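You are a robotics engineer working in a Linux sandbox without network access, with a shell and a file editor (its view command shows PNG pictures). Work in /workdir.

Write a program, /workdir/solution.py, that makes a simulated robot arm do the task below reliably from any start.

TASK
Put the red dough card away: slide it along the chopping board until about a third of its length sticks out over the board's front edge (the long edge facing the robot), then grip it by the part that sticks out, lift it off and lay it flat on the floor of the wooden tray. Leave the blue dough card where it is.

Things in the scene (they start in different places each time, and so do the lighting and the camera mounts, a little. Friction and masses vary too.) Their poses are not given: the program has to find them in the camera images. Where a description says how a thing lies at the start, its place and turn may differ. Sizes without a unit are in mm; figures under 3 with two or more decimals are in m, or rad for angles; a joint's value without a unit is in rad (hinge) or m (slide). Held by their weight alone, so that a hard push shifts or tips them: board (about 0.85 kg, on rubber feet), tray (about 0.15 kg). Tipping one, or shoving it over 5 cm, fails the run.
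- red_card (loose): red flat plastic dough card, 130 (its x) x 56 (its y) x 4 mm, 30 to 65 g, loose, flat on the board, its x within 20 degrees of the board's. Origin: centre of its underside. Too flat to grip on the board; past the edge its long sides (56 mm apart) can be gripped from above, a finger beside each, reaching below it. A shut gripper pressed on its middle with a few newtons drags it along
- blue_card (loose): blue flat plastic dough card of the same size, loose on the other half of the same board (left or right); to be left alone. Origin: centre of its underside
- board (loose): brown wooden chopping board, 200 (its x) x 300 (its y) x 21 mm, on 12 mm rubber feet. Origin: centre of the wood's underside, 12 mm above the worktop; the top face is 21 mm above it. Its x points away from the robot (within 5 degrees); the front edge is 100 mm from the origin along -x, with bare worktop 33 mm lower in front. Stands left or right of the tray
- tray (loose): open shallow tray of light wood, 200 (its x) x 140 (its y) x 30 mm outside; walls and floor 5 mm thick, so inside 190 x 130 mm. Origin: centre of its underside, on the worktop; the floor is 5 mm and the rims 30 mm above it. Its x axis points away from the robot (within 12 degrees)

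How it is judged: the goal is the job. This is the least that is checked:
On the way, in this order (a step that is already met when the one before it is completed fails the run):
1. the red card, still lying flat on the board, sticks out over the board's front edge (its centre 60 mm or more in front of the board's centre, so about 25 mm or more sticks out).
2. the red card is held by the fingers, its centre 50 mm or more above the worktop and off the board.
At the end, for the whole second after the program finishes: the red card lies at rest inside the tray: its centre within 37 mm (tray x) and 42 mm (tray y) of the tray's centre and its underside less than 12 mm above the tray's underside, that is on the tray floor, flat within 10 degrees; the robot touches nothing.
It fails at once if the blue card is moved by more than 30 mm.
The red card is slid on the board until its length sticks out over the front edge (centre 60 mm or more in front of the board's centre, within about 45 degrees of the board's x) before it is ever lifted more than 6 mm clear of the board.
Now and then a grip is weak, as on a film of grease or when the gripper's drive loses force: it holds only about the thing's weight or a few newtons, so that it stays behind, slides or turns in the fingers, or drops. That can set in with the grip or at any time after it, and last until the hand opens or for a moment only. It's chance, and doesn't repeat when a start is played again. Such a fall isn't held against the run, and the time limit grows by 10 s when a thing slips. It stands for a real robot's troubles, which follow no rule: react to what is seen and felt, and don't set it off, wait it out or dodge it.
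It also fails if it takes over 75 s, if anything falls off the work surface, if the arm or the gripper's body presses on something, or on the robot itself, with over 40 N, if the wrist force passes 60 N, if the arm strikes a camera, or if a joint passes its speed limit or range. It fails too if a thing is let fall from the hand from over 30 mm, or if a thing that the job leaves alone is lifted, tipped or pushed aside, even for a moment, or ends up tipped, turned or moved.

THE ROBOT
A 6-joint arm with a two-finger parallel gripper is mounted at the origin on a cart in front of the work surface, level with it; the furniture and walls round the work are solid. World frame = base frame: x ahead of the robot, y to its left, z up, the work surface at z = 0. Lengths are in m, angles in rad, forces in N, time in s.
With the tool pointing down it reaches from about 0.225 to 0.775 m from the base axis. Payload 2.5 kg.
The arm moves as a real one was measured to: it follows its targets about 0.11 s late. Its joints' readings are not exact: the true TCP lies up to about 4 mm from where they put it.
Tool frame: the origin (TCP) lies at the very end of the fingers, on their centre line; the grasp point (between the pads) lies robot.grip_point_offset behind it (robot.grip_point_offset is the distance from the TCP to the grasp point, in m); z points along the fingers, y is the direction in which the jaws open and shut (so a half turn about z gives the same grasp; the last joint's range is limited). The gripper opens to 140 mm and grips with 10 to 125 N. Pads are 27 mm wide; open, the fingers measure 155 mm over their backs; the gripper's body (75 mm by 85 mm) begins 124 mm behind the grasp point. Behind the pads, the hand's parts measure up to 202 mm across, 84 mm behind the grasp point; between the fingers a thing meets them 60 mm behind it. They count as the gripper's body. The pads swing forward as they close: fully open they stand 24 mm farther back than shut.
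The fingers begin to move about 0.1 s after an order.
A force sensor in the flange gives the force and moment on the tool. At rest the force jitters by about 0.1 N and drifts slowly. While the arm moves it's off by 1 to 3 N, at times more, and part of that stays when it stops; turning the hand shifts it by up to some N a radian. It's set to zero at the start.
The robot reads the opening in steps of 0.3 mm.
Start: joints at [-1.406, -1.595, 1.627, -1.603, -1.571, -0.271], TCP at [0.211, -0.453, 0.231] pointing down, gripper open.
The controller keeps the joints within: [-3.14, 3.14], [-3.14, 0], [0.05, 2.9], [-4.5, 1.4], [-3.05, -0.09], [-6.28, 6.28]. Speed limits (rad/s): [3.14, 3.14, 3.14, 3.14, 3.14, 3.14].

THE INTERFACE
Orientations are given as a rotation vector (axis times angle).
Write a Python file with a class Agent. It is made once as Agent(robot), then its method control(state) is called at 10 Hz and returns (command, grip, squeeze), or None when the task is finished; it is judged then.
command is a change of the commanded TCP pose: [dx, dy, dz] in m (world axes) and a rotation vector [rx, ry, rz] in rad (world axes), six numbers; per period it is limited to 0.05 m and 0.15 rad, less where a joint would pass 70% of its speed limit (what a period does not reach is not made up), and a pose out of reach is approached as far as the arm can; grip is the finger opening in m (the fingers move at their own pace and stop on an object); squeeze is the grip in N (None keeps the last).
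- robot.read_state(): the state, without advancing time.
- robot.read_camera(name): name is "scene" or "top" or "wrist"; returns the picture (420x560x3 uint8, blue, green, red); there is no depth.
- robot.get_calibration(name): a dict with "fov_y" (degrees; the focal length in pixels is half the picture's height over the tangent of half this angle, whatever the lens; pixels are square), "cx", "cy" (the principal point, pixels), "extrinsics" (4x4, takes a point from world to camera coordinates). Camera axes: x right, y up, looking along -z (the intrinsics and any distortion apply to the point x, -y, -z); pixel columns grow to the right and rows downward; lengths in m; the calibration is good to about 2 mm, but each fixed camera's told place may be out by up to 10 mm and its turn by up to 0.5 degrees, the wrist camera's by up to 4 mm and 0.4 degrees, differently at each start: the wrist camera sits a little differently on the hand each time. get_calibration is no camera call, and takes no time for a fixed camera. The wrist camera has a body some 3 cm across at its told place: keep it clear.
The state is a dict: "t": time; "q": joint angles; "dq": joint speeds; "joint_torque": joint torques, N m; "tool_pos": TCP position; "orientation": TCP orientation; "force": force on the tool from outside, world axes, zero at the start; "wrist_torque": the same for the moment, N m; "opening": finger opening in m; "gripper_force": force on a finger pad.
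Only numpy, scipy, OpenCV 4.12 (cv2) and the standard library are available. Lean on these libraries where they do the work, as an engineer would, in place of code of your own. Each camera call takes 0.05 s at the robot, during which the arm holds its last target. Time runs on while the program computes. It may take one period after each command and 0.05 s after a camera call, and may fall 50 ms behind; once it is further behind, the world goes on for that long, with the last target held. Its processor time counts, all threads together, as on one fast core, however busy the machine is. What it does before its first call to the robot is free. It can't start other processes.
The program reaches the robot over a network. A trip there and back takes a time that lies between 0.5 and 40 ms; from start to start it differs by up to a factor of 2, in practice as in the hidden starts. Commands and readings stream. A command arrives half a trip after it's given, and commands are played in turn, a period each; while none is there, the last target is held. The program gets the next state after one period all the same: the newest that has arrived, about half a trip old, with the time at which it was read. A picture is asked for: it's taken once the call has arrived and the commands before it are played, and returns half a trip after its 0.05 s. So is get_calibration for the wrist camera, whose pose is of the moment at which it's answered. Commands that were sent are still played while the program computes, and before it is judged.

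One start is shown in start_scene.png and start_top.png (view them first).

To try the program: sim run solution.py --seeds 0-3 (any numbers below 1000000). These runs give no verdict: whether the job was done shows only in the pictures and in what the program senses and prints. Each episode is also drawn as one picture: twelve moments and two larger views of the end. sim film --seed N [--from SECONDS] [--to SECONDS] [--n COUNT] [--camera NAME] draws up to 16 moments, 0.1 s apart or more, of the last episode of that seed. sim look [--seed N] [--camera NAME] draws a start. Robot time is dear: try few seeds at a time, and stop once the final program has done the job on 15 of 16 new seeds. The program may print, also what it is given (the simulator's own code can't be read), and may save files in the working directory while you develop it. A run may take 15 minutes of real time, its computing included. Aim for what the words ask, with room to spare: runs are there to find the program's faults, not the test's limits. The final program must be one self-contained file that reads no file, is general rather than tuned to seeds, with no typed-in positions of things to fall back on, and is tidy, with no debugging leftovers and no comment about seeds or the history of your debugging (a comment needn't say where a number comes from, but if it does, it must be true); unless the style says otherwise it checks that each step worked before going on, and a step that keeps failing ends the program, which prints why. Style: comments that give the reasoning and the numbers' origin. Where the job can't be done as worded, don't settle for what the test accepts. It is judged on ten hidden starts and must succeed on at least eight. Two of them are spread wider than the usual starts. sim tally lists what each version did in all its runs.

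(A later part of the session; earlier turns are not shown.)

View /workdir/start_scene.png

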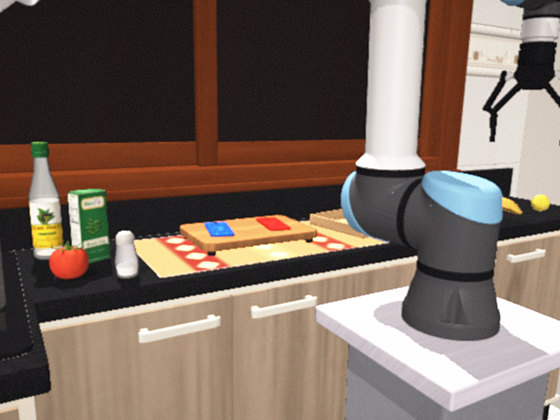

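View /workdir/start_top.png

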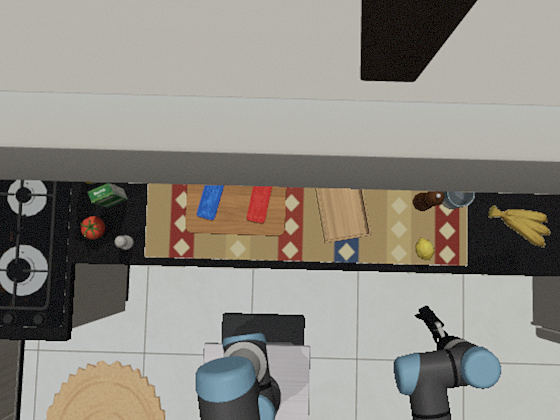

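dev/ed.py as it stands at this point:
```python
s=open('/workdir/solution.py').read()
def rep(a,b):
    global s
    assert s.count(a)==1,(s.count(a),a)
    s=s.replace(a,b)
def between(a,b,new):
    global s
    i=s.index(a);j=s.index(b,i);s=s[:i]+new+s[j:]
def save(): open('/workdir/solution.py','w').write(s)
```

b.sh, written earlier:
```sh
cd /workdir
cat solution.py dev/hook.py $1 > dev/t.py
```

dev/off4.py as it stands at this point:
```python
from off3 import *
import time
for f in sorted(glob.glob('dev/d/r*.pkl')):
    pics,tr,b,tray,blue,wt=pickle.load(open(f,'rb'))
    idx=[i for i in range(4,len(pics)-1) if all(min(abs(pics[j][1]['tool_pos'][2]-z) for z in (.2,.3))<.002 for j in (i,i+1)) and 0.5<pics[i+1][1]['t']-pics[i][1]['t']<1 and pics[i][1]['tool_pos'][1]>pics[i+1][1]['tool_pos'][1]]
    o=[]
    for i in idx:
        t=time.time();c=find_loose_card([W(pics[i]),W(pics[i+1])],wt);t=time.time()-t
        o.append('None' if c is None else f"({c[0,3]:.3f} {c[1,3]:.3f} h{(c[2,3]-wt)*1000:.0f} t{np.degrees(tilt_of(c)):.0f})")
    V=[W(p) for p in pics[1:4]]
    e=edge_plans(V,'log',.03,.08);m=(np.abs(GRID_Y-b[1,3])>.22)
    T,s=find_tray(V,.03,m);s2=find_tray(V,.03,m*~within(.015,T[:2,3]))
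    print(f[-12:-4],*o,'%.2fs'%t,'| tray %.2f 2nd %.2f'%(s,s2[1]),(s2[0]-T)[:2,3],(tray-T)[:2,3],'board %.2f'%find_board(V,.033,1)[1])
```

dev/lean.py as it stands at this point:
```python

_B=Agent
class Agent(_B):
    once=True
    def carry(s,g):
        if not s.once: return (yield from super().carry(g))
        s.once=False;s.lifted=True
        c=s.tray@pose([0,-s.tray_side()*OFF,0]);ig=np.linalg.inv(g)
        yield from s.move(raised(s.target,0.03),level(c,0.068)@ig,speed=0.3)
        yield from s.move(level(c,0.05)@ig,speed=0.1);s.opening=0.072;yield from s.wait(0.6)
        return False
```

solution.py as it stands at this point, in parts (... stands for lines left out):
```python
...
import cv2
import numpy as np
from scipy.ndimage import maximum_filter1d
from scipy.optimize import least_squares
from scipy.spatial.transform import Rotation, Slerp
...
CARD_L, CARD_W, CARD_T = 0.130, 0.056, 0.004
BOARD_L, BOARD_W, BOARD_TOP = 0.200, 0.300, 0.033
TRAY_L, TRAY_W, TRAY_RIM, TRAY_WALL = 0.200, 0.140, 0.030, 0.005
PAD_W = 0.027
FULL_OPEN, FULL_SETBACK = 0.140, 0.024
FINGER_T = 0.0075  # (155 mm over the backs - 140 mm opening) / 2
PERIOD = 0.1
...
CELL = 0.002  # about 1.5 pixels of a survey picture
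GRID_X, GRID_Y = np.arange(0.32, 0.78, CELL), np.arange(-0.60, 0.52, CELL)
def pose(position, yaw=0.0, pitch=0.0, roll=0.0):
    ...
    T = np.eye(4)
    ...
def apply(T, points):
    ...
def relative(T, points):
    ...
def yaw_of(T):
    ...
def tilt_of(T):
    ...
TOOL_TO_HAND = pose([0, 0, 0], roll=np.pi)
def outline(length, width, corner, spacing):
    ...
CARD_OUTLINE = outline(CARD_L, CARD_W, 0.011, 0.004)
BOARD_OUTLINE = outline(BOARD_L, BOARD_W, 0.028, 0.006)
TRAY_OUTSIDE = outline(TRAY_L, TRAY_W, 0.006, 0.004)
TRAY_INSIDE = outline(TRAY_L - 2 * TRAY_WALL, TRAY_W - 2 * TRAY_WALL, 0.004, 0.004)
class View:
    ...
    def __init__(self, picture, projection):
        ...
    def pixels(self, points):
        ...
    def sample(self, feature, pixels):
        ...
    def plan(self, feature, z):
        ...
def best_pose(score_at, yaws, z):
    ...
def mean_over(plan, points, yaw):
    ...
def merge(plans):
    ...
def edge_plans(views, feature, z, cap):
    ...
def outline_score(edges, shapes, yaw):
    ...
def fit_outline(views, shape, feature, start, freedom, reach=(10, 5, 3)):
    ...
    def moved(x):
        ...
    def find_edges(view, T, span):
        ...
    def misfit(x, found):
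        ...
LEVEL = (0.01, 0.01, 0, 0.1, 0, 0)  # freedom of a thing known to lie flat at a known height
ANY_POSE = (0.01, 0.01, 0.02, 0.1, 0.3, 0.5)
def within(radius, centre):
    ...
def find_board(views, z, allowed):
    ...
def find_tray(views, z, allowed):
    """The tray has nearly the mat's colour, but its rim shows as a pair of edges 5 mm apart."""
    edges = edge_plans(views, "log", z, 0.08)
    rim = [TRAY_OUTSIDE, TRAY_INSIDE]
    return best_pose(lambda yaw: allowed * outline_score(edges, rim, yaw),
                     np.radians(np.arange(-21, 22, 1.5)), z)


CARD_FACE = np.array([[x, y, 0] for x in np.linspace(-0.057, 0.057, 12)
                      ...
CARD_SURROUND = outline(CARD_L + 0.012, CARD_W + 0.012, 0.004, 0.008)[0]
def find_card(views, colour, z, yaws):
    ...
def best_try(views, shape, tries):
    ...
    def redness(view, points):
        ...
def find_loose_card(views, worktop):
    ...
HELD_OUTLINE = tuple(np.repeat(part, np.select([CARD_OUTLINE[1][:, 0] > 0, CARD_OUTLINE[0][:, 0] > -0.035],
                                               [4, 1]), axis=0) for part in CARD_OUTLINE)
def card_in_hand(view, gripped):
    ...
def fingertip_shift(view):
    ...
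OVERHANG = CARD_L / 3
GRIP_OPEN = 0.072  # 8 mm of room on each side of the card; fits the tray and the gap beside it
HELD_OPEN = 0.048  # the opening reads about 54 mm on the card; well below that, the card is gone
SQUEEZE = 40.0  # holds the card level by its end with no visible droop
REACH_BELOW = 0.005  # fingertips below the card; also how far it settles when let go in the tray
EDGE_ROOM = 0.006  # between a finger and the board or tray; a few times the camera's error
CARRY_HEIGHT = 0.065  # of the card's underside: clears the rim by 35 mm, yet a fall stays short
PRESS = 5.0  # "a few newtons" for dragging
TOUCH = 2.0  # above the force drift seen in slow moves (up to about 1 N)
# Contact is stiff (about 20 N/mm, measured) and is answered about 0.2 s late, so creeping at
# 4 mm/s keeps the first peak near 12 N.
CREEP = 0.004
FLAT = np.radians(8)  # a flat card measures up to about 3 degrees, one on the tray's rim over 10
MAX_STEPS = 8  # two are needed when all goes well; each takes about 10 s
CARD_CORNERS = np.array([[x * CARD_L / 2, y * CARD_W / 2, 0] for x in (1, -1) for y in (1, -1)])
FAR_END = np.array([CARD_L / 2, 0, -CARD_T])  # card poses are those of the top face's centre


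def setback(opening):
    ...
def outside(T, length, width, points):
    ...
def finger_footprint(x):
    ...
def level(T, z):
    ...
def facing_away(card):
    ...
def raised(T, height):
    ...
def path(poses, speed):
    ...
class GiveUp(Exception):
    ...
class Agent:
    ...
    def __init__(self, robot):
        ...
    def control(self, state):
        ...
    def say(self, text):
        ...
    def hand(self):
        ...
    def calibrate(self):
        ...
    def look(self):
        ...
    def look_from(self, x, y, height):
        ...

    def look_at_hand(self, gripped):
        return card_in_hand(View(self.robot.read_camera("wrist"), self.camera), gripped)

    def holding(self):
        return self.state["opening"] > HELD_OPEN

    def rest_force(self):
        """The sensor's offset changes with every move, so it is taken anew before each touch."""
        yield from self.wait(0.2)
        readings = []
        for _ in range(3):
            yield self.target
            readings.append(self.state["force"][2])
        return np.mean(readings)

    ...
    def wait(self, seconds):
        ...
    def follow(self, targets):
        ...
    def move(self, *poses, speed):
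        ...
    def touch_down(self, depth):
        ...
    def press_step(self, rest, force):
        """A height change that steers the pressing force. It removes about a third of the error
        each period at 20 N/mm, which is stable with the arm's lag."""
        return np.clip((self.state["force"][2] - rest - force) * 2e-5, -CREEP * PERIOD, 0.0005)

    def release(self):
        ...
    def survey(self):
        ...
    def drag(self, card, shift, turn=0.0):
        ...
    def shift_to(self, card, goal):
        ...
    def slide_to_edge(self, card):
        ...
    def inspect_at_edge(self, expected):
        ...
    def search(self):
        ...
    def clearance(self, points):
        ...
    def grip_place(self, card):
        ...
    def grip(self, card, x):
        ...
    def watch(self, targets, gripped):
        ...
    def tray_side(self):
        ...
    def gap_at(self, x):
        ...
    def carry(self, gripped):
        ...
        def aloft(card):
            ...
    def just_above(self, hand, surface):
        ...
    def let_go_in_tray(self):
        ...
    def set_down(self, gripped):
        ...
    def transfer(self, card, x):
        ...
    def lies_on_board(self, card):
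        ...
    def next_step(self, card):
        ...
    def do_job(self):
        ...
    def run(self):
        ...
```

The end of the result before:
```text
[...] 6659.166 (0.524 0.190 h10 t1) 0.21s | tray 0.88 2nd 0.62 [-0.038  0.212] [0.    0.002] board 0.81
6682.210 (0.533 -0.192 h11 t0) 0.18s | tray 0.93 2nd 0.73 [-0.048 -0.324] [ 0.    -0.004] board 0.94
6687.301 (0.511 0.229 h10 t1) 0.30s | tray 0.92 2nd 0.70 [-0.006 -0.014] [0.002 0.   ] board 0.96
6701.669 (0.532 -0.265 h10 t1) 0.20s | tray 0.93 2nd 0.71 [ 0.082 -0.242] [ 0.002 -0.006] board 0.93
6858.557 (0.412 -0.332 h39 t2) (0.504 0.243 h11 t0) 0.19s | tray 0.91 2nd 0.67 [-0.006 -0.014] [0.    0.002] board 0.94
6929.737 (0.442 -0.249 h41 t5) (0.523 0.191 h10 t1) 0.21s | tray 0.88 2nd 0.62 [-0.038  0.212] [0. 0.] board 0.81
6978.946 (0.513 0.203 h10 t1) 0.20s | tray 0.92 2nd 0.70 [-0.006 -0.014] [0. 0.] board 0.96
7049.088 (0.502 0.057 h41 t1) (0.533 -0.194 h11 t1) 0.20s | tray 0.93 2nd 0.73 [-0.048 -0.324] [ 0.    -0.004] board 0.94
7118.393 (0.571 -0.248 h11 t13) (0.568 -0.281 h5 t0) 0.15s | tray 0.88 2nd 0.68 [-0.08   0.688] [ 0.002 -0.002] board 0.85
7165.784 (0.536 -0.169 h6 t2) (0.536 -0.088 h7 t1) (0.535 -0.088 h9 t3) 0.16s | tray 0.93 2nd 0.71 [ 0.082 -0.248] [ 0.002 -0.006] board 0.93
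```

```bash
cd /workdir/dev; python3 - <<'E'
from ed import *
rep('''    rim = [TRAY_OUTSIDE, TRAY_INSIDE]
''','''    rim = [TRAY_OUTSIDE, TRAY_INSIDE]
    # Stripes, black worktop and kitchen things have edges too, but they are not wood-coloured.
    wood = merge([np.clip((45 - v.plan("red_edge", z)) / 15, 0, 1)
                  * np.clip(-v.plan("blue", z) / 0.1, 0, 1) for v in views])
    allowed = allowed * cv2.blur(wood, (round(0.1 / CELL), round(0.15 / CELL)))
''')
save()
E
cd ..; sed -i 's/for i in idx:/for i in idx[-1:]:/' dev/off4.py; python3 dev/off4.py | cut -d'|' -f2 | sort -u; cat solution.py
```

```text
 tray 0.78 2nd 0.54 [0.    0.046] [0. 0.] board 0.82
 tray 0.78 2nd 0.54 [0.    0.046] [0.002 0.   ] board 0.82
 tray 0.88 2nd 0.58 [0.    0.016] [ 0.002 -0.002] board 0.85
 tray 0.88 2nd 0.58 [0.    0.016] [0.002 0.   ] board 0.85
 tray 0.88 2nd 0.61 [ 0.    -0.016] [0.    0.002] board 0.81
 tray 0.88 2nd 0.61 [ 0.    -0.016] [0. 0.] board 0.81
 tray 0.88 2nd 0.63 [-0.002  0.016] [0. 0.] board 0.90
 tray 0.90 2nd 0.73 [0.    0.016] [ 0.002 -0.002] board 0.77
 tray 0.91 2nd 0.67 [-0.006 -0.014] [0.    0.002] board 0.94
 tray 0.91 2nd 0.67 [-0.006 -0.014] [0.    0.002] board 0.95
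 tray 0.92 2nd 0.63 [-0.004 -0.016] [-0.002  0.   ] board 0.90
 tray 0.92 2nd 0.70 [-0.006 -0.014] [0. 0.] board 0.96
 tray 0.92 2nd 0.70 [-0.006 -0.014] [0.002 0.   ] board 0.96
 tray 0.93 2nd 0.61 [0.    0.016] [ 0.    -0.004] board 0.94
 tray 0.93 2nd 0.65 [0.002 0.016] [ 0.002 -0.006] board 0.93
 tray 0.93 2nd 0.65 [0.006 0.014] [ 0.002 -0.006] board 0.93
 tray 0.94 2nd 0.66 [0.006 0.014] [ 0.006 -0.002] board 0.85
 tray 0.94 2nd 0.66 [0.006 0.014] [0. 0.] board 0.85
 tray 0.94 2nd 0.67 [-0.002 -0.016] [0.    0.002] board 0.87
 tray 0.94 2nd 0.67 [-0.002 -0.016] [0. 0.] board 0.87
"""Slide the red dough card over the board's edge, grip it there and lay it in the tray.

Everything is measured with the wrist camera: a cupboard hides much of the worktop from the top
camera, and the arm hides much of it from the scene camera. Units are m, rad, N and s.
"""
import cv2
import numpy as np
from scipy.ndimage import maximum_filter1d
from scipy.optimize import least_squares
from scipy.spatial.transform import Rotation, Slerp

cv2.setNumThreads(1)  # processor time is charged for all threads together

# Sizes from the task description.
CARD_L, CARD_W, CARD_T = 0.130, 0.056, 0.004
BOARD_L, BOARD_W, BOARD_TOP = 0.200, 0.300, 0.033
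TRAY_L, TRAY_W, TRAY_RIM, TRAY_WALL = 0.200, 0.140, 0.030, 0.005
PAD_W = 0.027
FULL_OPEN, FULL_SETBACK = 0.140, 0.024
FINGER_T = 0.0075  # (155 mm over the backs - 140 mm opening) / 2
PERIOD = 0.1

# The strip of worktop that is searched: the arm's reach ahead, and what the survey sees sideways.
CELL = 0.002  # about 1.5 pixels of a survey picture
GRID_X, GRID_Y = np.arange(0.32, 0.78, CELL), np.arange(-0.60, 0.52, CELL)


# ---------------------------------------------------------------------------------- geometry

def pose(position, yaw=0.0, pitch=0.0, roll=0.0):
    """4x4 pose. A positive pitch lowers the +x end."""
    T = np.eye(4)
    T[:3, :3] = Rotation.from_euler("ZYX", [yaw, pitch, roll]).as_matrix()
    T[:3, 3] = position
    return T


def apply(T, points):
    return np.asarray(points) @ T[:3, :3].T + T[:3, 3]


def relative(T, points):
    """World points in the frame T."""
    return (np.asarray(points) - T[:3, 3]) @ T[:3, :3]


def yaw_of(T):
    return np.arctan2(T[1, 0], T[0, 0])


def tilt_of(T):
    return np.arccos(min(1.0, abs(T[2, 2])))


# The "hand" frame is the tool frame turned so that its z points up when the fingers point down.
# At zero yaw the camera is on the far side of the fingers and sees the whole of a held card.
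TOOL_TO_HAND = pose([0, 0, 0], roll=np.pi)


def outline(length, width, corner, spacing):
    """Points and outward normals along the straight parts of a rounded rectangle."""
    points, normals = [], []
    for axis, (size, span) in enumerate([(length, width), (width, length)]):
        along = np.linspace(-1, 1, int((span - 2 * corner) / spacing) + 1) * (span / 2 - corner)
        for sign in (-1, 1):
            p, n = np.zeros((2, len(along), 3))
            p[:, axis], p[:, 1 - axis], n[:, axis] = sign * size / 2, along, sign
            points.append(p)
            normals.append(n)
    return np.vstack(points), np.vstack(normals)


# Corner radii as seen in the pictures, rounded up.
CARD_OUTLINE = outline(CARD_L, CARD_W, 0.011, 0.004)
BOARD_OUTLINE = outline(BOARD_L, BOARD_W, 0.028, 0.006)
TRAY_OUTSIDE = outline(TRAY_L, TRAY_W, 0.006, 0.004)
TRAY_INSIDE = outline(TRAY_L - 2 * TRAY_WALL, TRAY_W - 2 * TRAY_WALL, 0.004, 0.004)


# ------------------------------------------------------------------------------------ vision

class View:
    """A wrist picture and its projection. Colours are kept as logarithms, in which the arm's hard
    shadows shift all channels alike and so drop out of any difference between channels."""

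    def __init__(self, picture, projection):
        self.projection = projection
        smooth = cv2.GaussianBlur(picture.astype(np.float32), (0, 0), 0.7)
        # R - 2G + B is about 0 on wood, mat and fingers, lit or not, and 70 to 130 on the red card.
        # It is linear in the pixel values, so a blurred edge is found at its true place.
        self.red_edge = cv2.transform(smooth, np.float32([[1, -2, 1]]))
        self.log = np.log(smooth + 12)  # the offset keeps noise in black from looking like colour
        b, g, r = cv2.split(self.log)
        self.chroma = cv2.merge([r - g, g - b])
        # Measured: red card 0.4 (in glare) to 0.7, wood and the mat's ground below 0.
        self.red = np.maximum((r - g) - (g - b), -0.1)
        # Measured: blue card above 0.4, wood below -0.3.
        self.blue = b - r

    def pixels(self, points):
        p = points @ self.projection[:, :3].T + self.projection[:, 3]
        return p[..., :2] / p[..., 2:]

    def sample(self, feature, pixels):
        """A feature at a 2-D array of pixels; NaN outside the picture."""
        return cv2.remap(getattr(self, feature), pixels.astype(np.float32), None, cv2.INTER_LINEAR,
                         borderValue=(np.nan,) * 4)

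    def plan(self, feature, z):
        """The feature on the level plane at height z. Rows run along world x, columns along y."""
        cell_to_world = [[0, CELL, GRID_X[0]], [CELL, 0, GRID_Y[0]], [0, 0, z], [0, 0, 1]]
        return cv2.warpPerspective(getattr(self, feature), self.projection @ cell_to_world,
                                   (len(GRID_Y), len(GRID_X)), borderValue=(np.nan,) * 4,
                                   flags=cv2.INTER_LINEAR | cv2.WARP_INVERSE_MAP)


def best_pose(score_at, yaws, z):
    """The level pose with the highest score; score_at(yaw) is a map over the search grid."""
    best = (None, -np.inf)
    for yaw in yaws:
        _, score, _, (col, row) = cv2.minMaxLoc(score_at(yaw))
        if score > best[1]:
            best = (pose([GRID_X[row], GRID_Y[col], z], yaw), score)
    return best


def mean_over(plan, points, yaw):
    """For every grid cell, the mean of the plan under the points when they are centred there.
    With so few points, adding shifted copies is several times quicker than a convolution."""
    cells = np.rint(apply(pose([0, 0, 0], yaw), points)[:, :2] / CELL).astype(int)
    pad = int(np.abs(cells).max())
    padded = cv2.copyMakeBorder(plan, pad, pad, pad, pad, cv2.BORDER_CONSTANT)
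    total = np.zeros_like(plan)
    for row, col in cells + pad:
        total += padded[row:row + plan.shape[0], col:col + plan.shape[1]]
    return total / len(cells)


def merge(plans):
    """Mean of plans over those that see each cell."""
    seen = np.sum([~np.isnan(p) for p in plans], axis=0)
    return (np.nansum(plans, axis=0) / np.maximum(seen, 1)).astype(np.float32)


def edge_plans(views, feature, z, cap):
    """Strength (0 to 1) of edges across x and across y. The cap makes a long faint outline beat
    a short bold one; merging views smears whatever is not at height z, such as the mat."""
    result = []
    for axis in (0, 1):
        slopes = [np.gradient(v.plan(feature, z), axis=axis) for v in views]
        edges = merge([np.minimum(np.linalg.norm(s, axis=2) / cap, 1) for s in slopes])
        result.append(edges)
    return result


def outline_score(edges, shapes, yaw):
    """Geometric mean of the edge strength along the four sides: none of them may be missing."""
    points, normals = (np.vstack(part)[::3] for part in zip(*shapes))
    sides = [mean_over(edges[axis], points[normals[:, axis] == sign], yaw)
             for axis in (0, 1) for sign in (-1, 1)]
    return np.sqrt(np.sqrt(np.prod(sides, axis=0)))


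def fit_outline(views, shape, feature, start, freedom, reach=(10, 5, 3)):
    """Refine a pose by pulling the outline onto the nearest edges. freedom gives the expected
    error of the start in its own x, y, z, yaw, pitch and roll (0 holds that one fixed), reach the
    pixels searched in each pass. Returns the pose and the share of the outline that is on an edge.
    """
    points, normals = shape
    free = np.flatnonzero(freedom)
    scale = np.asarray(freedom, float)[free]

    def moved(x):
        delta = np.zeros(6)
        delta[free] = x * scale
        return start @ pose(delta[:3], *delta[3:])

    def find_edges(view, T, span):
        at = view.pixels(apply(T, points))
        along = view.pixels(apply(T, points + 0.001 * np.cross([0, 0, 1], normals))) - at
        out = along[:, ::-1] * [1, -1] / np.linalg.norm(along, axis=1, keepdims=True)
        out *= np.sign(np.sum(out * (view.pixels(apply(T, points + 0.001 * normals)) - at), 1))[:, None]
        steps = np.arange(-span - 1, span + 1.1, 0.5)
        profile = view.sample(feature, at[:, None] + steps[:, None] * out[:, None])
        drop, steps = profile[:, :-4] - profile[:, 4:], steps[2:-2]
        # The card is redder than what lies outside it; the board only differs from the mat.
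        strength, floor = (drop, 12) if drop.ndim == 2 else (np.linalg.norm(drop, axis=2), 0.04)
        strength = np.nan_to_num(strength)
        # Take the nearest clear edge, not the strongest: a red stripe of the mat just behind the
        # card has a stronger edge than the card has against the stripe.
        clear = np.maximum(floor, 0.2 * strength.max(axis=1, keepdims=True))
        peaks = (strength == maximum_filter1d(strength, 5)) & (strength > clear)
        peaks[:, [0, -1]] = False
        peak = np.where(peaks, np.abs(steps), np.inf).argmin(axis=1)
        good = peaks.any(axis=1)
        return view, good, (at + steps[peak, None] * out)[good], out[good]

    def misfit(x, found):
        world = apply(moved(x), points)
        return np.concatenate([np.sum((view.pixels(world[good]) - edge) * out, axis=1)
                               for view, good, edge, out in found])

    x = np.zeros(len(free))
    for span in reach:
        found = [find_edges(view, moved(x), span) for view in views]
        x = least_squares(lambda x: np.r_[misfit(x, found), x], x, loss="cauchy",
                          f_scale=span / 4, ftol=1e-3, max_nfev=20).x
    return moved(x), np.sum(np.abs(misfit(x, found)) < 1.5) / (len(points) * len(views))


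LEVEL = (0.01, 0.01, 0, 0.1, 0, 0)  # freedom of a thing known to lie flat at a known height
ANY_POSE = (0.01, 0.01, 0.02, 0.1, 0.3, 0.5)


def within(radius, centre):
    """Mask of the grid cells near a point."""
    return np.hypot(GRID_X[:, None] - centre[0], GRID_Y - centre[1]) < radius


def find_board(views, z, allowed):
    """The board differs from the mat in hue. Returns its pose and a match from 0 to 1."""
    edges = edge_plans(views, "chroma", z, 0.03)
    board, score = best_pose(lambda yaw: allowed * outline_score(edges, [BOARD_OUTLINE], yaw),
                             np.radians(np.arange(-12, 13, 1.5)), z)
    return fit_outline(views, BOARD_OUTLINE, "chroma", board, LEVEL, (5, 3))[0], score


def find_tray(views, z, allowed):
    """The tray has nearly the mat's colour, but its rim shows as a pair of edges 5 mm apart."""
    edges = edge_plans(views, "log", z, 0.08)
    rim = [TRAY_OUTSIDE, TRAY_INSIDE]
    # Stripes, black worktop and kitchen things have edges too, but they are not wood-coloured.
    wood = merge([np.clip((45 - v.plan("red_edge", z)) / 15, 0, 1)
                  * np.clip(-v.plan("blue", z) / 0.1, 0, 1) for v in views])
    allowed = allowed * cv2.blur(wood, (round(0.1 / CELL), round(0.15 / CELL)))
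    return best_pose(lambda yaw: allowed * outline_score(edges, rim, yaw),
                     np.radians(np.arange(-21, 22, 1.5)), z)


CARD_FACE = np.array([[x, y, 0] for x in np.linspace(-0.057, 0.057, 12)
                      for y in np.linspace(-0.022, 0.022, 5)])
CARD_SURROUND = outline(CARD_L + 0.012, CARD_W + 0.012, 0.004, 0.008)[0]


def find_card(views, colour, z, yaws):
    """A card is a patch of its colour that is filled (the mat's stripes have pale diamonds in
    them) and ends at the card's outline (the stripes are wider and longer)."""
    plan = merge([np.clip(v.plan(colour, z) / 0.3, 0, 1) for v in views])
    return best_pose(lambda yaw: mean_over(plan, CARD_FACE, yaw)
                     - 0.5 * mean_over(plan, CARD_SURROUND, yaw), yaws, z)


def best_try(views, shape, tries):
    """Of many poses of the red card, the one that is red all over and gets less red across its
    whole outline. The low cap lets the faint step from card to red stripe count in full."""
    def redness(view, points):
        placed = points @ tries[:, :3, :3].transpose(0, 2, 1) + tries[:, None, :3, 3]
        return np.nan_to_num(view.sample("red_edge", view.pixels(placed)))

    points, normals = shape
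    score = 0
    for view in views:
        step = redness(view, points - 0.002 * normals) - redness(view, points + 0.002 * normals)
        score += np.clip(step / 25, 0, 1).mean(axis=1)
        score += np.clip(redness(view, CARD_FACE) / 50, 0, 1).mean(axis=1)
    return tries[np.argmax(score)]


def find_loose_card(views, worktop):
    """The red card at any turn, height and slope, or None if it is not in view."""
    rough, score = find_card(views, "red", worktop + 0.02, np.radians(np.arange(-90, 90, 6)))
    # On a red stripe the rough place can be 2 cm out; the heights run from worktop to board.
    shifts = np.mgrid[-21:22:3, -9:10:3, -16:17:8].reshape(3, -1).T / 1000
    tries = np.tile(np.eye(4), (len(shifts), 1, 1))
    tries[:, :3, 3] = shifts
    tries = np.vstack([rough @ pose([0, 0, 0], turn) @ tries for turn in (-0.05, 0, 0.05)])
    # A card that leans on something matches none of the level tries, hence the wide second fit.
    card, support = max(
        fit_outline(views, CARD_OUTLINE, "red_edge", best_try(views, CARD_OUTLINE, tries), ANY_POSE, (4, 3, 3)),
        fit_outline(views, CARD_OUTLINE, "red_edge", rough, ANY_POSE, (14, 8, 5, 3)),
        key=lambda fit: fit[1])
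    # A bare stripe scores about 0.55, with less than half of the outline on an edge.
    return card if score > 0.6 and support > 0.65 and -0.005 < card[2, 3] - worktop < 0.06 else None


# The fingers and their shadow spoil the near end of a held card. The far end is counted four
# times, so that it weighs as much as the two long sides: only it shows a slide along them.
HELD_OUTLINE = tuple(np.repeat(part, np.select([CARD_OUTLINE[1][:, 0] > 0, CARD_OUTLINE[0][:, 0] > -0.035],
                                               [4, 1]), axis=0) for part in CARD_OUTLINE)


def card_in_hand(view, gripped):
    """The card's pose in the hand frame, and the share of its outline seen there."""
< truncated lines 314-555 >
...ch {score:.2f})")
        return fit_outline(views, CARD_OUTLINE, "red_edge", red, LEVEL)[0]

    def drag(self, card, shift, turn=0.0):
        """Press the shut fingers on the card's middle and take it along by shift and turn."""
        self.opening = 0.0
        # On a sloping card the edge of the fingertips touches first.
        gap = self.height_doubt + PAD_W / 2 * np.tan(tilt_of(card))
        above = pose(card[:3, 3] + [0, 0, gap], yaw_of(card))
        yield from self.move(raised(above, 0.03), speed=0.35)
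        yield from self.move(above, speed=0.08)
        rest = yield from self.touch_down(2 * gap + 0.004)
        if rest is None:
            raise GiveUp("felt nothing where the red card should be")
        for _ in range(4):
            yield raised(self.target, self.press_step(rest, PRESS))
        touched = self.state["tool_pos"][2]

        count = int(np.linalg.norm(shift) / 0.004) + 3  # about 40 mm/s
        done = 0
        for _ in range(count + 60):
            force = self.state["force"][2] - rest
            if force > 25 or done == count:
                break
            # Without enough pressure the fingers would only skid, so find the card again first.
            pressing = force > 1.0
            done += pressing
            rise = self.press_step(rest, PRESS) if pressing else -CREEP * PERIOD
            yield pose(self.target[:3, 3] + np.r_[shift * pressing / count, rise],
                       yaw_of(above) + turn * done / count)
        yield from self.wait(0.2)
        yield from self.move(raised(self.target, 0.025), speed=0.12)
        return touched

    def shift_to(self, card, goal):
        """Drag a fallen card to a better place. Returns the card as it is then seen."""
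        yield from self.drag(card, goal[:2, 3] - card[:2, 3], yaw_of(goal) - yaw_of(card))
        return (yield from self.search())

    def slide_to_edge(self, card):
        """Drag the card until a third sticks out, squaring it up with the edge on the way (the
        fingertips carry enough torque for that). Returns the card as it is then seen."""
        now = relative(self.board, card[:3, 3])
        # Stay off the board's rounded corner, and on the card's own side of the blue one.
        blue_y = relative(self.board, self.blue[:3, 3])[1]
        side = np.sign(now[1] - blue_y)
        limit = max(0.11, abs(now[1]))
        y = np.clip(blue_y + side * max(abs(now[1] - blue_y), 0.09), -limit, limit)
        goal = self.board @ pose([CARD_L / 2 - BOARD_L / 2 - OVERHANG, y, CARD_T])
        touched = yield from self.drag(card, goal[:2, 3] - card[:2, 3], yaw_of(goal) - yaw_of(card))
        if not self.lifted:  # the card lay flat on the board, so the touch gives the true heights
            self.worktop = touched - CARD_T - BOARD_TOP
            self.board[2, 3], self.tray[2, 3] = self.worktop + BOARD_TOP, self.worktop + TRAY_RIM
            self.height_doubt = 0.004
        return (yield from self.inspect_at_edge(goal))

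    def inspect_at_edge(self, expected):
        """Measure card and board from just above the grip, where the arm's errors are the same."""
        self.opening = GRIP_OPEN
        top = self.board[2, 3] + CARD_T
        above = level(expected, top + 0.025) @ pose([-0.04, 0, 0])
        yield from self.move(above, speed=0.2)
        view = yield from self.look()
        card, score = find_card([view], "red", top, yaw_of(expected) + np.radians(np.arange(-30, 31, 6)))
        card, support = fit_outline([view], CARD_OUTLINE, "red_edge", card, LEVEL)
        if score < 0.7 or support < 0.5:
            return (yield from self.search())
        self.board, _ = fit_outline([view], BOARD_OUTLINE, "chroma", self.board,
                                    (0.003, 0.003, 0, 0.01, 0, 0))
        return card

    def search(self):
        """Find the card, at any height and slope, in two pictures from above where the hand is."""
        self.opening = GRIP_OPEN
        x, y, z = self.target[:3, 3]
        yield from self.move(raised(self.target, max(0, 0.09 - z)), speed=0.25)
        for height, back in ((0.2, 0.03), (0.3, 0.07)):  # the second try takes in more worktop
            views = []
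            for dy in (0.03, -0.07):  # even about the camera, which is 2 cm left of the fingers
                views.append((yield from self.look_from(max(x - back, 0.36), y + dy, height)))
            card = find_loose_card(views, self.worktop)
            if card is not None:
                # The tray is light: a falling or dragged card may have shifted it.
                tray, score = find_tray(views, self.tray[2, 3], within(0.05, self.tray[:2, 3]))
                if score > 0.8:
                    self.tray = tray
                return facing_away(card)
        raise GiveUp("cannot see the red card any more")

    def clearance(self, points):
        """The least distance of the points from board and tray, seen from above."""
        return min(outside(self.board, BOARD_L, BOARD_W, points).min(),
                   outside(self.tray, TRAY_L, TRAY_W, points).min())

    def grip_place(self, card):
        """Where along the card both fingers can go down clear of board and tray, as near to its
        middle as possible (its weight then twists the grip least); None if there is no room."""
        for x in -np.arange(0, 0.059, 0.001):  # at the last, 20 mm of the pads is still on the card
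            if self.clearance(apply(card, finger_footprint(x))) > EDGE_ROOM:
                return x
        return None

    def grip(self, card, x):
        """Close the fingers on the card's long sides. Returns the card's pose in the hand."""
        self.opening, self.squeeze = GRIP_OPEN, SQUEEZE
        grip = card @ pose([x, 0, -CARD_T - REACH_BELOW - setback(CARD_W)])
        yield from self.move(grip @ pose([0, 0, 0.04]), speed=0.25)
        room = apply(card, finger_footprint(x))[:, 2].min() - self.worktop
        if room < 0.004:
            # A card that fell onto the worktop leaves no room below it: feel for the surface and
            # stand off by as much as the pads will swing forward.
            yield from self.move(raised(grip, 0.003 - room), speed=0.08)
            if (yield from self.touch_down(0.012)) is None:
                raise GiveUp("cannot feel the worktop beside the fallen card")
            yield raised(self.target, setback(GRIP_OPEN) - setback(CARD_W) + 0.0004)
        else:
            rest = self.state["force"][2]
            yield from self.move(grip, speed=0.08)
            yield from self.wait(0.2)
            if self.state["force"][2] - rest > 6:
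                self.say("a finger came down on something")
                return None
        self.opening = CARD_W - 0.025
        yield from self.wait(0.5)
        if not self.holding():
            self.say("the fingers closed on nothing")
            return None
        return np.linalg.inv(self.target) @ card

    def watch(self, targets, gripped):
        """Follow targets; returns False as soon as the grip gives way or the card moves in it."""
        for target in self.follow(targets):
            yield target
            if not self.holding() or self.state["gripper_force"] < SQUEEZE / 4:
                return False
            # In a firm grip the far end seems to sink by 6 mm at most.
            now, support = self.look_at_hand(gripped)
            along, _, rise = apply(now, FAR_END) - apply(gripped, FAR_END)
            if support < 0.4 or rise < -0.015 or abs(along) > 0.012:
                return False
        return True

    def tray_side(self):
        """+1 if the tray stands left of the board, -1 if right."""
        return np.sign(self.tray[1, 3] - self.board[1, 3])

    def gap_at(self, x):
        """A card pose on the worktop halfway between board and tray."""
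        y = (self.board[1, 3] + self.tray[1, 3] + self.tray_side() * (BOARD_W - TRAY_W) / 2) / 2
        return pose([x, y, self.worktop + CARD_T])

    def carry(self, gripped):
        """Lift the card and take it down into the tray; returns False if it slips on the way."""
        self.lifted = True

        def aloft(card):
            return level(card, self.worktop + CARRY_HEIGHT + CARD_T) @ np.linalg.inv(gripped)

        card = self.target @ gripped
        to_corner = BOARD_W / 2 - self.tray_side() * relative(self.board, card[:3, 3])[1]
        if self.lies_on_board(card):
            # Follow the front edge, 10 mm further in: a card that falls there stays on the board
            # with enough sticking out for a new grip. Then enter the tray square from its side.
            card = pose(self.board[:3, 0] * 0.01) @ card
            corner = pose(self.board[:3, 1] * self.tray_side() * to_corner) @ card
            route = [aloft(T) for T in (card, corner, self.gap_at(self.tray[0, 3]), self.tray)]
        else:
            route = [aloft(card), aloft(self.tray)]
        low = self.just_above(route[-1], self.worktop + TRAY_WALL)
        for poses, speed in (([self.target, route[0]], 0.12), (route, 0.35), ([route[-1], low], 0.15)):
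            if not (yield from self.watch(path(poses, speed), gripped)):
                return False
        return True

    def just_above(self, hand, surface):
        """The hand pose with the gripping fingertips 5 mm above a surface."""
        return level(hand, surface + 0.005 - setback(CARD_W))

    def let_go_in_tray(self):
        """Feel for the floor with the fingertips, so that the card has only mm to settle."""
        if (yield from self.touch_down(0.012)) is None:
            raise GiveUp("cannot feel the tray's floor")
        yield raised(self.target, 0.001)
        yield from self.release()

    def set_down(self, gripped):
        """Put a slipping card on the nearest level surface and open the hand. Raising it instead
        would let it swing straight down and fall out from higher up."""
        yield from self.wait(0.1)
        now, support = self.look_at_hand(gripped)
        at_pads = apply(now, [-gripped[0, 3], 0, 0])
        if support < 0.5 or at_pads[2] < 0:  # it is already out of the fingers
            return
        card, end = self.target @ gripped, apply(self.target @ now, FAR_END)
        to_tray = outside(self.tray, TRAY_L, TRAY_W, end)
        if outside(self.board, BOARD_L, BOARD_W - CARD_W, card[:3, 3]) < 0:
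            # Back out until the fingers can pass the front edge again.
            fingers = relative(self.board, apply(card, finger_footprint(-gripped[0, 3])))[:, 0].max()
            card = pose(self.board[:3, 0] * -max(0, fingers + BOARD_L / 2 + EDGE_ROOM)) @ card
            place = level(card, self.board[2, 3] + CARD_T + 0.002) @ np.linalg.inv(gripped)
        elif to_tray < 0 or (to_tray < CARD_W / 2 and end[2] > self.tray[2, 3] - 0.008):
            # Its end is in the tray or on the rim, so it can go the rest of the way.
            place = self.just_above(self.tray @ np.linalg.inv(gripped), self.worktop + TRAY_WALL)
        else:
            place = self.just_above(self.gap_at(card[0, 3]) @ np.linalg.inv(gripped), self.worktop)
        rest = self.state["force"][2]
        for target in self.follow(path([self.target, level(place, self.target[2, 3]), place], 0.08)):
            if not self.holding():  # empty fingers would come down on the card
                return
            if self.state["force"][2] - rest > 4:
                self.squeeze = 10.0  # the grip is firm again: ease it so the card can swing back
            yield target
        yield from self.wait(0.1)
        yield from self.release()

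    def transfer(self, card, x):
        """Grip the card and take it to the tray. Returns the card as it is seen afterwards."""
        gripped = yield from self.grip(card, x)
        if gripped is not None:
            if (yield from self.carry(gripped)):
                yield from self.let_go_in_tray()
            else:
                self.say("the grip is failing")
                yield from self.set_down(gripped)
        card = yield from self.search()
        if self.lies_on_board(card) and self.grip_place(card) is not None:
            return (yield from self.inspect_at_edge(card))
        return card

    def lies_on_board(self, card):
        return (tilt_of(card) < FLAT and card[2, 3] - self.worktop > BOARD_TOP / 2
                and outside(self.board, BOARD_L, BOARD_W, card[:3, 3]) < 0)

    def next_step(self, card):
        """The step that suits where the card lies, or None once it is flat on the tray's floor."""
        flat = tilt_of(card) < FLAT
        height = card[2, 3] - CARD_T - self.worktop
        corners = apply(card, CARD_CORNERS)

        if outside(self.tray, TRAY_L, TRAY_W, card[:3, 3]) < 0:
            off_centre = np.abs(relative(self.tray, card[:3, 3])[:2]).max()
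            if flat and height < TRAY_RIM / 2 and off_centre < 0.03:
                return None
            self.say("the card is not yet flat in the middle of the tray; drawing it in")
            return self.shift_to(card, self.tray)

        if self.lies_on_board(card):
            card = level(card, self.board[2, 3] + CARD_T)
            overhang = -BOARD_L / 2 - relative(self.board, apply(card, [-CARD_L / 2, 0, 0]))[0]
            self.say(f"the card is on the board, {max(overhang, 0) * 1000:.0f} mm over its edge")
            x = self.grip_place(card)
            # After a slip, any overhang that the fingers can use will do.
            if x is not None and (self.lifted or overhang > OVERHANG - 0.007):
                return self.transfer(card, x)
            return self.slide_to_edge(card)

        self.say("the card has come off the board")
        if flat and height < 0.01:
            card = level(card, self.worktop + CARD_T)
            free = self.clearance(corners) > 0  # it is thin enough to slide under the board
        else:
            # It can be gripped while it leans lengthwise on an edge, but not when it leans sideways.
            free = abs(card[2, 1]) < np.sin(FLAT) and 0 < card[2, 0] < np.sin(np.radians(40))
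        x = self.grip_place(card)
        if free and x is not None:
            return self.transfer(card, x)
        return self.shift_to(card, self.gap_at(card[0, 3]))

    def do_job(self):
        """Every step ends with a look at the card, so one that failed is simply chosen again."""
        self.calibrate()
        card = yield from self.survey()
        for _ in range(MAX_STEPS):
            step = self.next_step(card)
            if step is None:
                self.say("done: the red card lies flat in the tray")
                return
            card = yield from step
        raise GiveUp(f"the card is still not in the tray after {MAX_STEPS} steps")

    def run(self):
        try:
            yield from self.do_job()
        except GiveUp as reason:
            self.say(f"giving up: {reason}")
            yield from path([self.target, raised(self.target, 0.05)], 0.1)
        yield from self.wait(0.2)
```

```bash
cd /workdir/dev; python3 - <<'E'
from ed import *
rep('''        at_pads = apply(now, [-gripped[0, 3], 0, 0])
        if support < 0.5 or at_pads[2] < 0:  # it is already out of the fingers
            return
''','''        if support < 0.5 or apply(now, [-gripped[0, 3], 0, 0])[2] < 0:
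            if not self.holding_firmly():  # not seen between the pads, nor felt: it has fallen
                return
            now = gripped
''')
rep('''            if not self.holding() or self.state["gripper_force"] < SQUEEZE / 4:''','''            if not self.holding_firmly():''')
rep('''    def rest_force''','''    def holding_firmly(self):
        """The pads feel the full squeeze in a good grip, and 2 to 3 N in a weak one."""
        return self.holding() and self.state["gripper_force"] > SQUEEZE / 4

    def rest_force''')
rep('''        return (tilt_of(card) < FLAT and card[2, 3]''','''        """Allows for the extra 4 degrees of a card that has fallen partly onto the blue one."""
        return (tilt_of(card) < FLAT + np.radians(4) and card[2, 3]''')
rep('''    """A wrist picture and its projection. Colours are kept as logarithms, in which the arm's hard
    shadows shift all channels alike and so drop out of any difference between channels."""''','''    """A wrist picture's colour features and its projection. In log colours the arm's hard shadows
    shift all channels alike, so they drop out of any difference between channels."""''')
rep('''        # Measured: blue card above 0.4, wood below -0.3.
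        self.blue = b - r''','''        self.blue = b - r  # positive on the blue card, negative on wood''')
rep("keeps the first peak near 12 N","keeps the first peak to about 10 N")
rep("It removes about a third of the error","It removes 40% of the error")
rep("FLAT = np.radians(8)  # a flat card measures up to about 3 degrees, one on the tray's rim over 10","FLAT = np.radians(8)  # a flat card measures up to about 4 degrees, one on the tray's rim over 10")
rep("shift, turn=0.0","shift, turn")
rep('''        out *= np.sign(np.sum(out * (view.pixels(apply(T, points + 0.001 * normals)) - at), 1))[:, None]
''','''        outward = view.pixels(apply(T, points + 0.001 * normals)) - at
        out *= np.sign(np.sum(out * outward, axis=1, keepdims=True))
''')
between("    card, support = max(","    # A bare stripe",'''    starts = [(best_try(views, CARD_OUTLINE, tries), (4, 3, 3)), (rough, (14, 8, 5, 3))]
    card, support = max((fit_outline(views, CARD_OUTLINE, "red_edge", start, ANY_POSE, reach)
                         for start, reach in starts), key=lambda fit: fit[1])
''')
rep("    return card if score > 0.6 and support > 0.65 and -0.005 < card[2, 3] - worktop < 0.06 else None","    found = score > 0.6 and support > 0.65 and -0.005 < card[2, 3] - worktop < 0.06\n    return card if found else None")
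between("HELD_OUTLINE = tuple","def card_in_hand",'''HELD_COUNTS = np.select([CARD_OUTLINE[1][:, 0] > 0, CARD_OUTLINE[0][:, 0] > -0.035], [4, 1])
HELD_OUTLINE = tuple(np.repeat(part, HELD_COUNTS, axis=0) for part in CARD_OUTLINE)


''')
rep("so that it weighs as much as the two long sides: only it shows","so that it weighs about as much as both long sides: only it shows")
rep('''        card, score = find_card([view], "red", top, yaw_of(expected) + np.radians(np.arange(-30, 31, 6)))
''','''        yaws = yaw_of(expected) + np.radians(np.arange(-30, 31, 6))
        card, score = find_card([view], "red", top, yaws)
''')
rep('''            fingers = relative(self.board, apply(card, finger_footprint(-gripped[0, 3])))[:, 0].max()
            card = pose(self.board[:3, 0] * -max(0, fingers + BOARD_L / 2 + EDGE_ROOM)) @ card
''','''            fingers = relative(self.board, apply(card, finger_footprint(-gripped[0, 3])))
            too_far = max(0, fingers[:, 0].max() + BOARD_L / 2 + EDGE_ROOM)
            card = pose(-too_far * self.board[:3, 0]) @ card
''')
rep('''        for poses, speed in (([self.target, route[0]], 0.12), (route, 0.35), ([route[-1], low], 0.15)):
''','''        legs = [([self.target, route[0]], 0.12), (route, 0.35), ([route[-1], low], 0.15)]
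        for poses, speed in legs:
''')
rep('''        to_corner = BOARD_W / 2 - self.tray_side() * relative(self.board, card[:3, 3])[1]
''','')
rep('''            corner = pose(self.board[:3, 1] * self.tray_side() * to_corner) @ card
''','''            to_corner = self.tray_side() * BOARD_W / 2 - relative(self.board, card[:3, 3])[1]
            corner = pose(self.board[:3, 1] * to_corner) @ card
''')
rep('''        edges = merge([np.minimum(np.linalg.norm(s, axis=2) / cap, 1) for s in slopes])
        result.append(edges)
''','''        result.append(merge([np.minimum(np.linalg.norm(s, axis=2) / cap, 1) for s in slopes]))
''')
rep("# It can be gripped while it leans lengthwise on an edge, but not when it leans sideways.","# It can be gripped while it leans lengthwise on an edge, but not sideways.")
rep('''# The strip of worktop that is searched: the arm's reach ahead, and what the survey sees sideways.''','''# The grid that is searched: out to the arm's reach, and as wide as the survey pictures see.''')
save()
E
cd ..; awk 'length>100{print FILENAME": "FNR" "length}' solution.py
sh dev/b.sh dev/lean.py; echo "OFF=0.080" >> dev/t.py; sim run dev/t.py --seeds 15
sed 's/c=s.tray@pose(\[0,-s.tray_side()\*OFF,0\])/c=s.target@g@pose([-0.03,0,0])/; s/raised(s.target,0.03),level(c,0.068)@ig,speed=0.3/level(c,0.04)@ig,speed=0.1/; s/level(c,0.05)/level(c,0.037)/' dev/lean.py > dev/lean2.py; sh dev/b.sh dev/lean2.py; sim run dev/t.py --seeds 17
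```

```text
solution.py: 748 101
seed 15: ran (46.93 s, 1.44 s of it while the program computed)
  peaks (forces smoothed over 0.04 s; joint_speed as a share of its limit): {'wrist_N': 9.85, 'joint_speed': 0.32}
  printed:
      4.3 s  the card is on the board, 0 mm over its edge
     13.8 s  the card is on the board, 43 mm over its edge
     18.8 s  the grip is failing
       search [ 0.5356 -0.1684  0.0029] yaw -1 tilt 0.9 in tray [-0.0057  0.0995 -0.0245]
     20.9 s  the card has come off the board
       search [ 0.5365 -0.0858  0.0085] yaw -1 tilt 5.8 in tray [-0.0044  0.1842 -0.0189]
     29.8 s  the card has come off the board
       search [ 0.5352 -0.2687  0.0082] yaw -2 tilt 0.4 in tray [-0.0009  0.0013 -0.0192]
     43.0 s  done: the red card lies flat in the tray
       blue moved mm [ 0.1 -0. ] deg -0.0
    dev/d/r1799217404.291.pkl worktop -0.0026 board [0.5437 0.1774] tray [ 0.536 -0.27 ]
    hand [18.9 d99 p48 q0.3 f0] [35.3 d5 p-4 q1.0 f40] [35.6 d5 p-4 q0.9 f40] [35.8 d5 p-3 q0.9 f40]
seed 15 drawn, picture: /workdir/pics/film_33_15.png
1 run
seed 17: ran (39.01 s, 1.39 s of it while the program computed)
  peaks (forces smoothed over 0.04 s; joint_speed as a share of its limit): {'wrist_N': 10.76, 'joint_speed': 0.42}
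  printed:
      4.3 s  the card is on the board, 0 mm over its edge
     13.2 s  the card is on the board, 43 mm over its edge
     16.3 s  the grip is failing
       search [0.4606 0.1117 0.0348] yaw -1 tilt 25.2 in tray [-0.0574  0.3071  0.0073]
     22.6 s  the card has come off the board
       search [ 0.5323 -0.1924  0.0084] yaw 3 tilt 1.1 in tray [-0.0017 -0.0003 -0.0192]
     35.1 s  done: the red card lies flat in the tray
       blue moved mm [0.2 0.1] deg -0.1
    dev/d/r1799217461.935.pkl worktop -0.0024 board [0.5727 0.1893] tray [ 0.534 -0.192]
    hand [16.4 d37 p18 q0.8 f0]
seed 17 drawn, picture: /workdir/pics/film_34_17.png
1 run
```

```bash
cd /workdir; wc -l solution.py; sed -n 305,562p solution.py; sed -n 748p solution.py; python3 -m pyflakes solution.py 2>&1 | head
```

```text
829 solution.py
    tries = tries.reshape(-1, 4, 4) @ gripped

    start = best_try([view], HELD_OUTLINE, tries)
    moved = fit_outline([view], HELD_OUTLINE, "red_edge", start, freedom, (4, 3))
    return max(best, moved, key=lambda fit: fit[1])


def fingertip_shift(view):
    """How many pixels the open fingertips lie from where a view in the hand frame puts them."""
    grey = np.exp(view.log).mean(axis=2)
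    shifts = []
    for side in (1, -1):  # the left finger, then the right; each is darker than the floor behind
        expected = view.pixels(np.array([PAD_W / 2, side * FULL_OPEN / 2, FULL_SETBACK]))
        u, v = np.rint(expected).astype(int)
        across = grey[v + 10:v + 16, u - 14:u + 15].mean(axis=0)
        col = u - 14 + np.argmax(side * np.gradient(across))
        down = grey[v - 12:v + 13, col - 4 * side - 2:col - 4 * side + 3].mean(axis=1)
        row = v - 12 + np.argmin(np.gradient(down))
        shifts.append([col, row] - expected)
    return np.mean(shifts, axis=0)


# ---------------------------------------------------------------------------------- planning

OVERHANG = CARD_L / 3
GRIP_OPEN = 0.072  # 8 mm of room on each side of the card; fits the tray and the gap beside it
HELD_OPEN = 0.048  # the opening reads about 54 mm on the card; well below that, the card is gone
SQUEEZE = 40.0  # holds the card level by its end with no visible droop
REACH_BELOW = 0.005  # fingertips below the card; also how far it settles when let go in the tray
EDGE_ROOM = 0.006  # between a finger and the board or tray; a few times the camera's error
CARRY_HEIGHT = 0.065  # of the card's underside: clears the rim by 35 mm, yet a fall stays short
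PRESS = 5.0  # "a few newtons" for dragging
TOUCH = 2.0  # above the force drift seen in slow moves (up to about 1 N)
# Contact is stiff (about 20 N/mm, measured) and is answered about 0.2 s late, so creeping at
# 4 mm/s keeps the first peak to about 10 N.
CREEP = 0.004
FLAT = np.radians(8)  # a flat card measures up to about 4 degrees, one on the tray's rim over 10
MAX_STEPS = 8  # two are needed when all goes well; each takes about 10 s
CARD_CORNERS = np.array([[x * CARD_L / 2, y * CARD_W / 2, 0] for x in (1, -1) for y in (1, -1)])
FAR_END = np.array([CARD_L / 2, 0, -CARD_T])  # card poses are those of the top face's centre


def setback(opening):
    """How far the fingertips stand behind the TCP. The pads swing on a link; a 100 mm link that
    starts 2.8 degrees past straight gives the stated 24 mm at full opening."""
    start = np.radians(-2.8)
    return 0.1 * (np.cos(start) - np.cos(np.arcsin(np.sin(start) + opening / 0.2)))


def outside(T, length, width, points):
    """How far points lie outside a level rectangle, along its nearer axis (negative inside)."""
    return np.max(np.abs(relative(T, points)[..., :2]) - [length / 2, width / 2], axis=-1)


def finger_footprint(x):
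    """Corners of both open fingertips, in the card's frame, for a grip at x along the card."""
    return np.array([[x + dx, side * y, -CARD_T - REACH_BELOW] for dx in (-PAD_W / 2, PAD_W / 2)
                     for side in (1, -1) for y in (GRIP_OPEN / 2, GRIP_OPEN / 2 + FINGER_T)])


def level(T, z):
    """The pose laid flat at height z."""
    return pose([*T[:2, 3], z], yaw_of(T))


def facing_away(card):
    """The same card, described with its x pointing away from the robot and its z up."""
    if card[2, 2] < 0:
        card = card @ pose([0, 0, 0], roll=np.pi)
    return card @ pose([0, 0, 0], np.pi) if card[0, 0] < 0 else card


def raised(T, height):
    return pose([0, 0, height]) @ T


def path(poses, speed):
    """Targets, one a period, through the poses: eased at both ends, with the given peak speed."""
    positions = np.array([T[:3, 3] for T in poses])
    turns = Rotation.from_matrix([T[:3, :3] for T in poses])
    # Turning is held to 1 rad/s, well inside the 0.15 rad a period that the robot accepts.
    legs = np.maximum(np.linalg.norm(np.diff(positions, axis=0), axis=1) / speed,
                      (turns[1:] * turns[:-1].inv()).magnitude())
    knots = np.r_[0, np.cumsum(legs + 1e-6)]
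    count = max(2, int(np.ceil(1.5 * knots[-1] / PERIOD)))  # a smoothstep peaks at 1.5 its mean
    turn_at = Slerp(knots, turns)
    for u in np.arange(1, count + 1) / count:
        s = knots[-1] * min(1.0, u * u * (3 - 2 * u))
        T = pose([np.interp(s, knots, axis) for axis in positions.T])
        T[:3, :3] = turn_at(s).as_matrix()
        yield T


# ----------------------------------------------------------------------------------- control

class GiveUp(Exception):
    """The job cannot go on; the message says why."""


class Agent:
    """The job is written as generators that yield one hand target for each control period."""

    def __init__(self, robot):
        self.robot = robot
        self.state = robot.read_state()
        self.target = self.hand()
        self.opening, self.squeeze = FULL_OPEN, SQUEEZE
        self.camera = None  # projection from the hand frame to wrist pixels
        self.board = self.tray = self.blue = None
        self.worktop = 0.0  # its height in the arm's own readings, corrected by touch
        self.height_doubt = 0.006  # 4 mm of joint error and some margin, until the first touch
        self.lifted = False
        self.steps = self.run()

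    def control(self, state):
        self.state = state
        target = next(self.steps, None)
        if target is None:
            return None
        turn = Rotation.from_matrix(target[:3, :3] @ self.target[:3, :3].T).as_rotvec()
        command = np.r_[target[:3, 3] - self.target[:3, 3], turn]
        self.target = target
        return command, self.opening, self.squeeze

    def say(self, text):
        print(f"{self.state['t']:5.1f} s  {text}")

    # ---- sensing

    def hand(self):
        T = pose(self.state["tool_pos"])
        T[:3, :3] = Rotation.from_rotvec(self.state["orientation"]).as_matrix()
        return T @ TOOL_TO_HAND

    def calibrate(self):
        """The camera's told place can be 4 mm out; the fingertips in its picture correct that."""
        picture = self.robot.read_camera("wrist")
        told = self.robot.get_calibration("wrist")
        focal = picture.shape[0] / 2 / np.tan(np.radians(told["fov_y"]) / 2)
        lens = np.array([[focal, 0, told["cx"]], [0, focal, told["cy"]], [0, 0, 1]])
        mount = np.diag([1, -1, -1]) @ (np.asarray(told["extrinsics"]) @ self.hand())[:3]
        depth = mount[2] @ [PAD_W / 2, 0, FULL_SETBACK, 1]
        shift = fingertip_shift(View(picture, lens @ mount)) * depth / focal
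        if np.linalg.norm(shift) < 0.007:  # more than the stated errors allow is a misreading
            mount[:2, 3] += shift
        self.camera = lens @ mount

    def look(self):
        """Let the arm come to rest and return a view in the world frame."""
        yield from self.wait(0.3)
        picture = self.robot.read_camera("wrist")
        self.state = self.robot.read_state()
        return View(picture, self.camera @ np.linalg.inv(self.hand()))

    def look_from(self, x, y, height):
        """Leaning the hand by 0.1 rad points the camera more nearly straight down."""
        yield from self.move(pose([x, y, height], pitch=-0.1), speed=0.45)
        return (yield from self.look())

    def look_at_hand(self, gripped):
        return card_in_hand(View(self.robot.read_camera("wrist"), self.camera), gripped)

    def holding(self):
        return self.state["opening"] > HELD_OPEN

    def holding_firmly(self):
        """The pads feel the full squeeze in a good grip, and 2 to 3 N in a weak one."""
        return self.holding() and self.state["gripper_force"] > SQUEEZE / 4

    def rest_force(self):
        """The sensor's offset changes with every move, so it is taken anew before each touch."""
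        yield from self.wait(0.2)
        readings = []
        for _ in range(3):
            yield self.target
            readings.append(self.state["force"][2])
        return np.mean(readings)

    # ---- motions

    def wait(self, seconds):
        for _ in range(round(seconds / PERIOD)):
            yield self.target

    def follow(self, targets):
        """Pass targets on, but stop at a force far above the few newtons that motion fakes."""
        before = self.state["force"]
        for target in targets:
            yield target
            if np.linalg.norm(self.state["force"] - before) > 25:
                raise GiveUp("the hand ran into something")

    def move(self, *poses, speed):
        yield from self.follow(path([self.target, *poses], speed))

    def touch_down(self, depth):
        """Creep down by at most depth. Returns the force offset on contact, None without one."""
        rest = yield from self.rest_force()
        for _ in range(int(depth / (CREEP * PERIOD))):
            yield raised(self.target, -CREEP * PERIOD)
            if self.state["force"][2] - rest > TOUCH:
                # The target has run ahead of the arm; take that lead back.
                yield raised(self.target, self.state["tool_pos"][2] - self.target[2, 3] - 0.0002)
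                return rest
        return None

    def press_step(self, rest, force):
        """A height change that steers the pressing force. It removes 40% of the error
        each period at 20 N/mm, which is stable with the arm's lag."""
        return np.clip((self.state["force"][2] - rest - force) * 2e-5, -CREEP * PERIOD, 0.0005)

    def release(self):
        self.opening = GRIP_OPEN
        yield from self.wait(0.5)

    # ---- steps of the job

    def survey(self):
        """Find all four things from three places along the worktop; returns the red card."""
        views = []
        for y in (-0.24, -0.04, 0.16):  # each picture spans about 0.75 m of the worktop
            views.append((yield from self.look_from(0.46, y, 0.29)))
        yaws, top = np.radians(np.arange(-42, 43, 6)), BOARD_TOP + CARD_T
        red, red_score = find_card(views, "red", top, yaws)
        self.blue, blue_score = find_card(views, "blue", top, yaws)
        between_cards = within(0.08, (red[:2, 3] + self.blue[:2, 3]) / 2)
        self.board, board_score = find_board(views, BOARD_TOP, between_cards)
        beside_board = np.abs(GRID_Y - self.board[1, 3]) > (BOARD_W + TRAY_W) / 2
        self.tray, tray_score = find_tray(views, TRAY_RIM, beside_board)
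        scores = {"red card": red_score, "blue card": blue_score, "board": board_score,
                  "tray": tray_score}
        for name, score in scores.items():
            if score < 0.6:  # true matches scored 0.75 to 1
                raise GiveUp(f"cannot find the {name} (match {score:.2f})")
        return fit_outline(views, CARD_OUTLINE, "red_edge", red, LEVEL)[0]

    def drag(self, card, shift, turn):
        """Press the shut fingers on the card's middle and take it along by shift and turn."""
        self.opening = 0.0
        # On a sloping card the edge of the fingertips touches first.
        gap = self.height_doubt + PAD_W / 2 * np.tan(tilt_of(card))
        above = pose(card[:3, 3] + [0, 0, gap], yaw_of(card))
        yield from self.move(raised(above, 0.03), speed=0.35)
        yield from self.move(above, speed=0.08)
        rest = yield from self.touch_down(2 * gap + 0.004)
        if rest is None:
            raise GiveUp("felt nothing where the red card should be")
        for _ in range(4):
            yield raised(self.target, self.press_step(rest, PRESS))
        touched = self.state["tool_pos"][2]

        count = int(np.linalg.norm(shift) / 0.004) + 3  # about 40 mm/s
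        done = 0
        for _ in range(count + 60):
            force = self.state["force"][2] - rest
            if force > 25 or done == count:
                break
            # Without enough pressure the fingers would only skid, so find the card again first.
        for target in self.follow(path([self.target, level(place, self.target[2, 3]), place], 0.08)):
```

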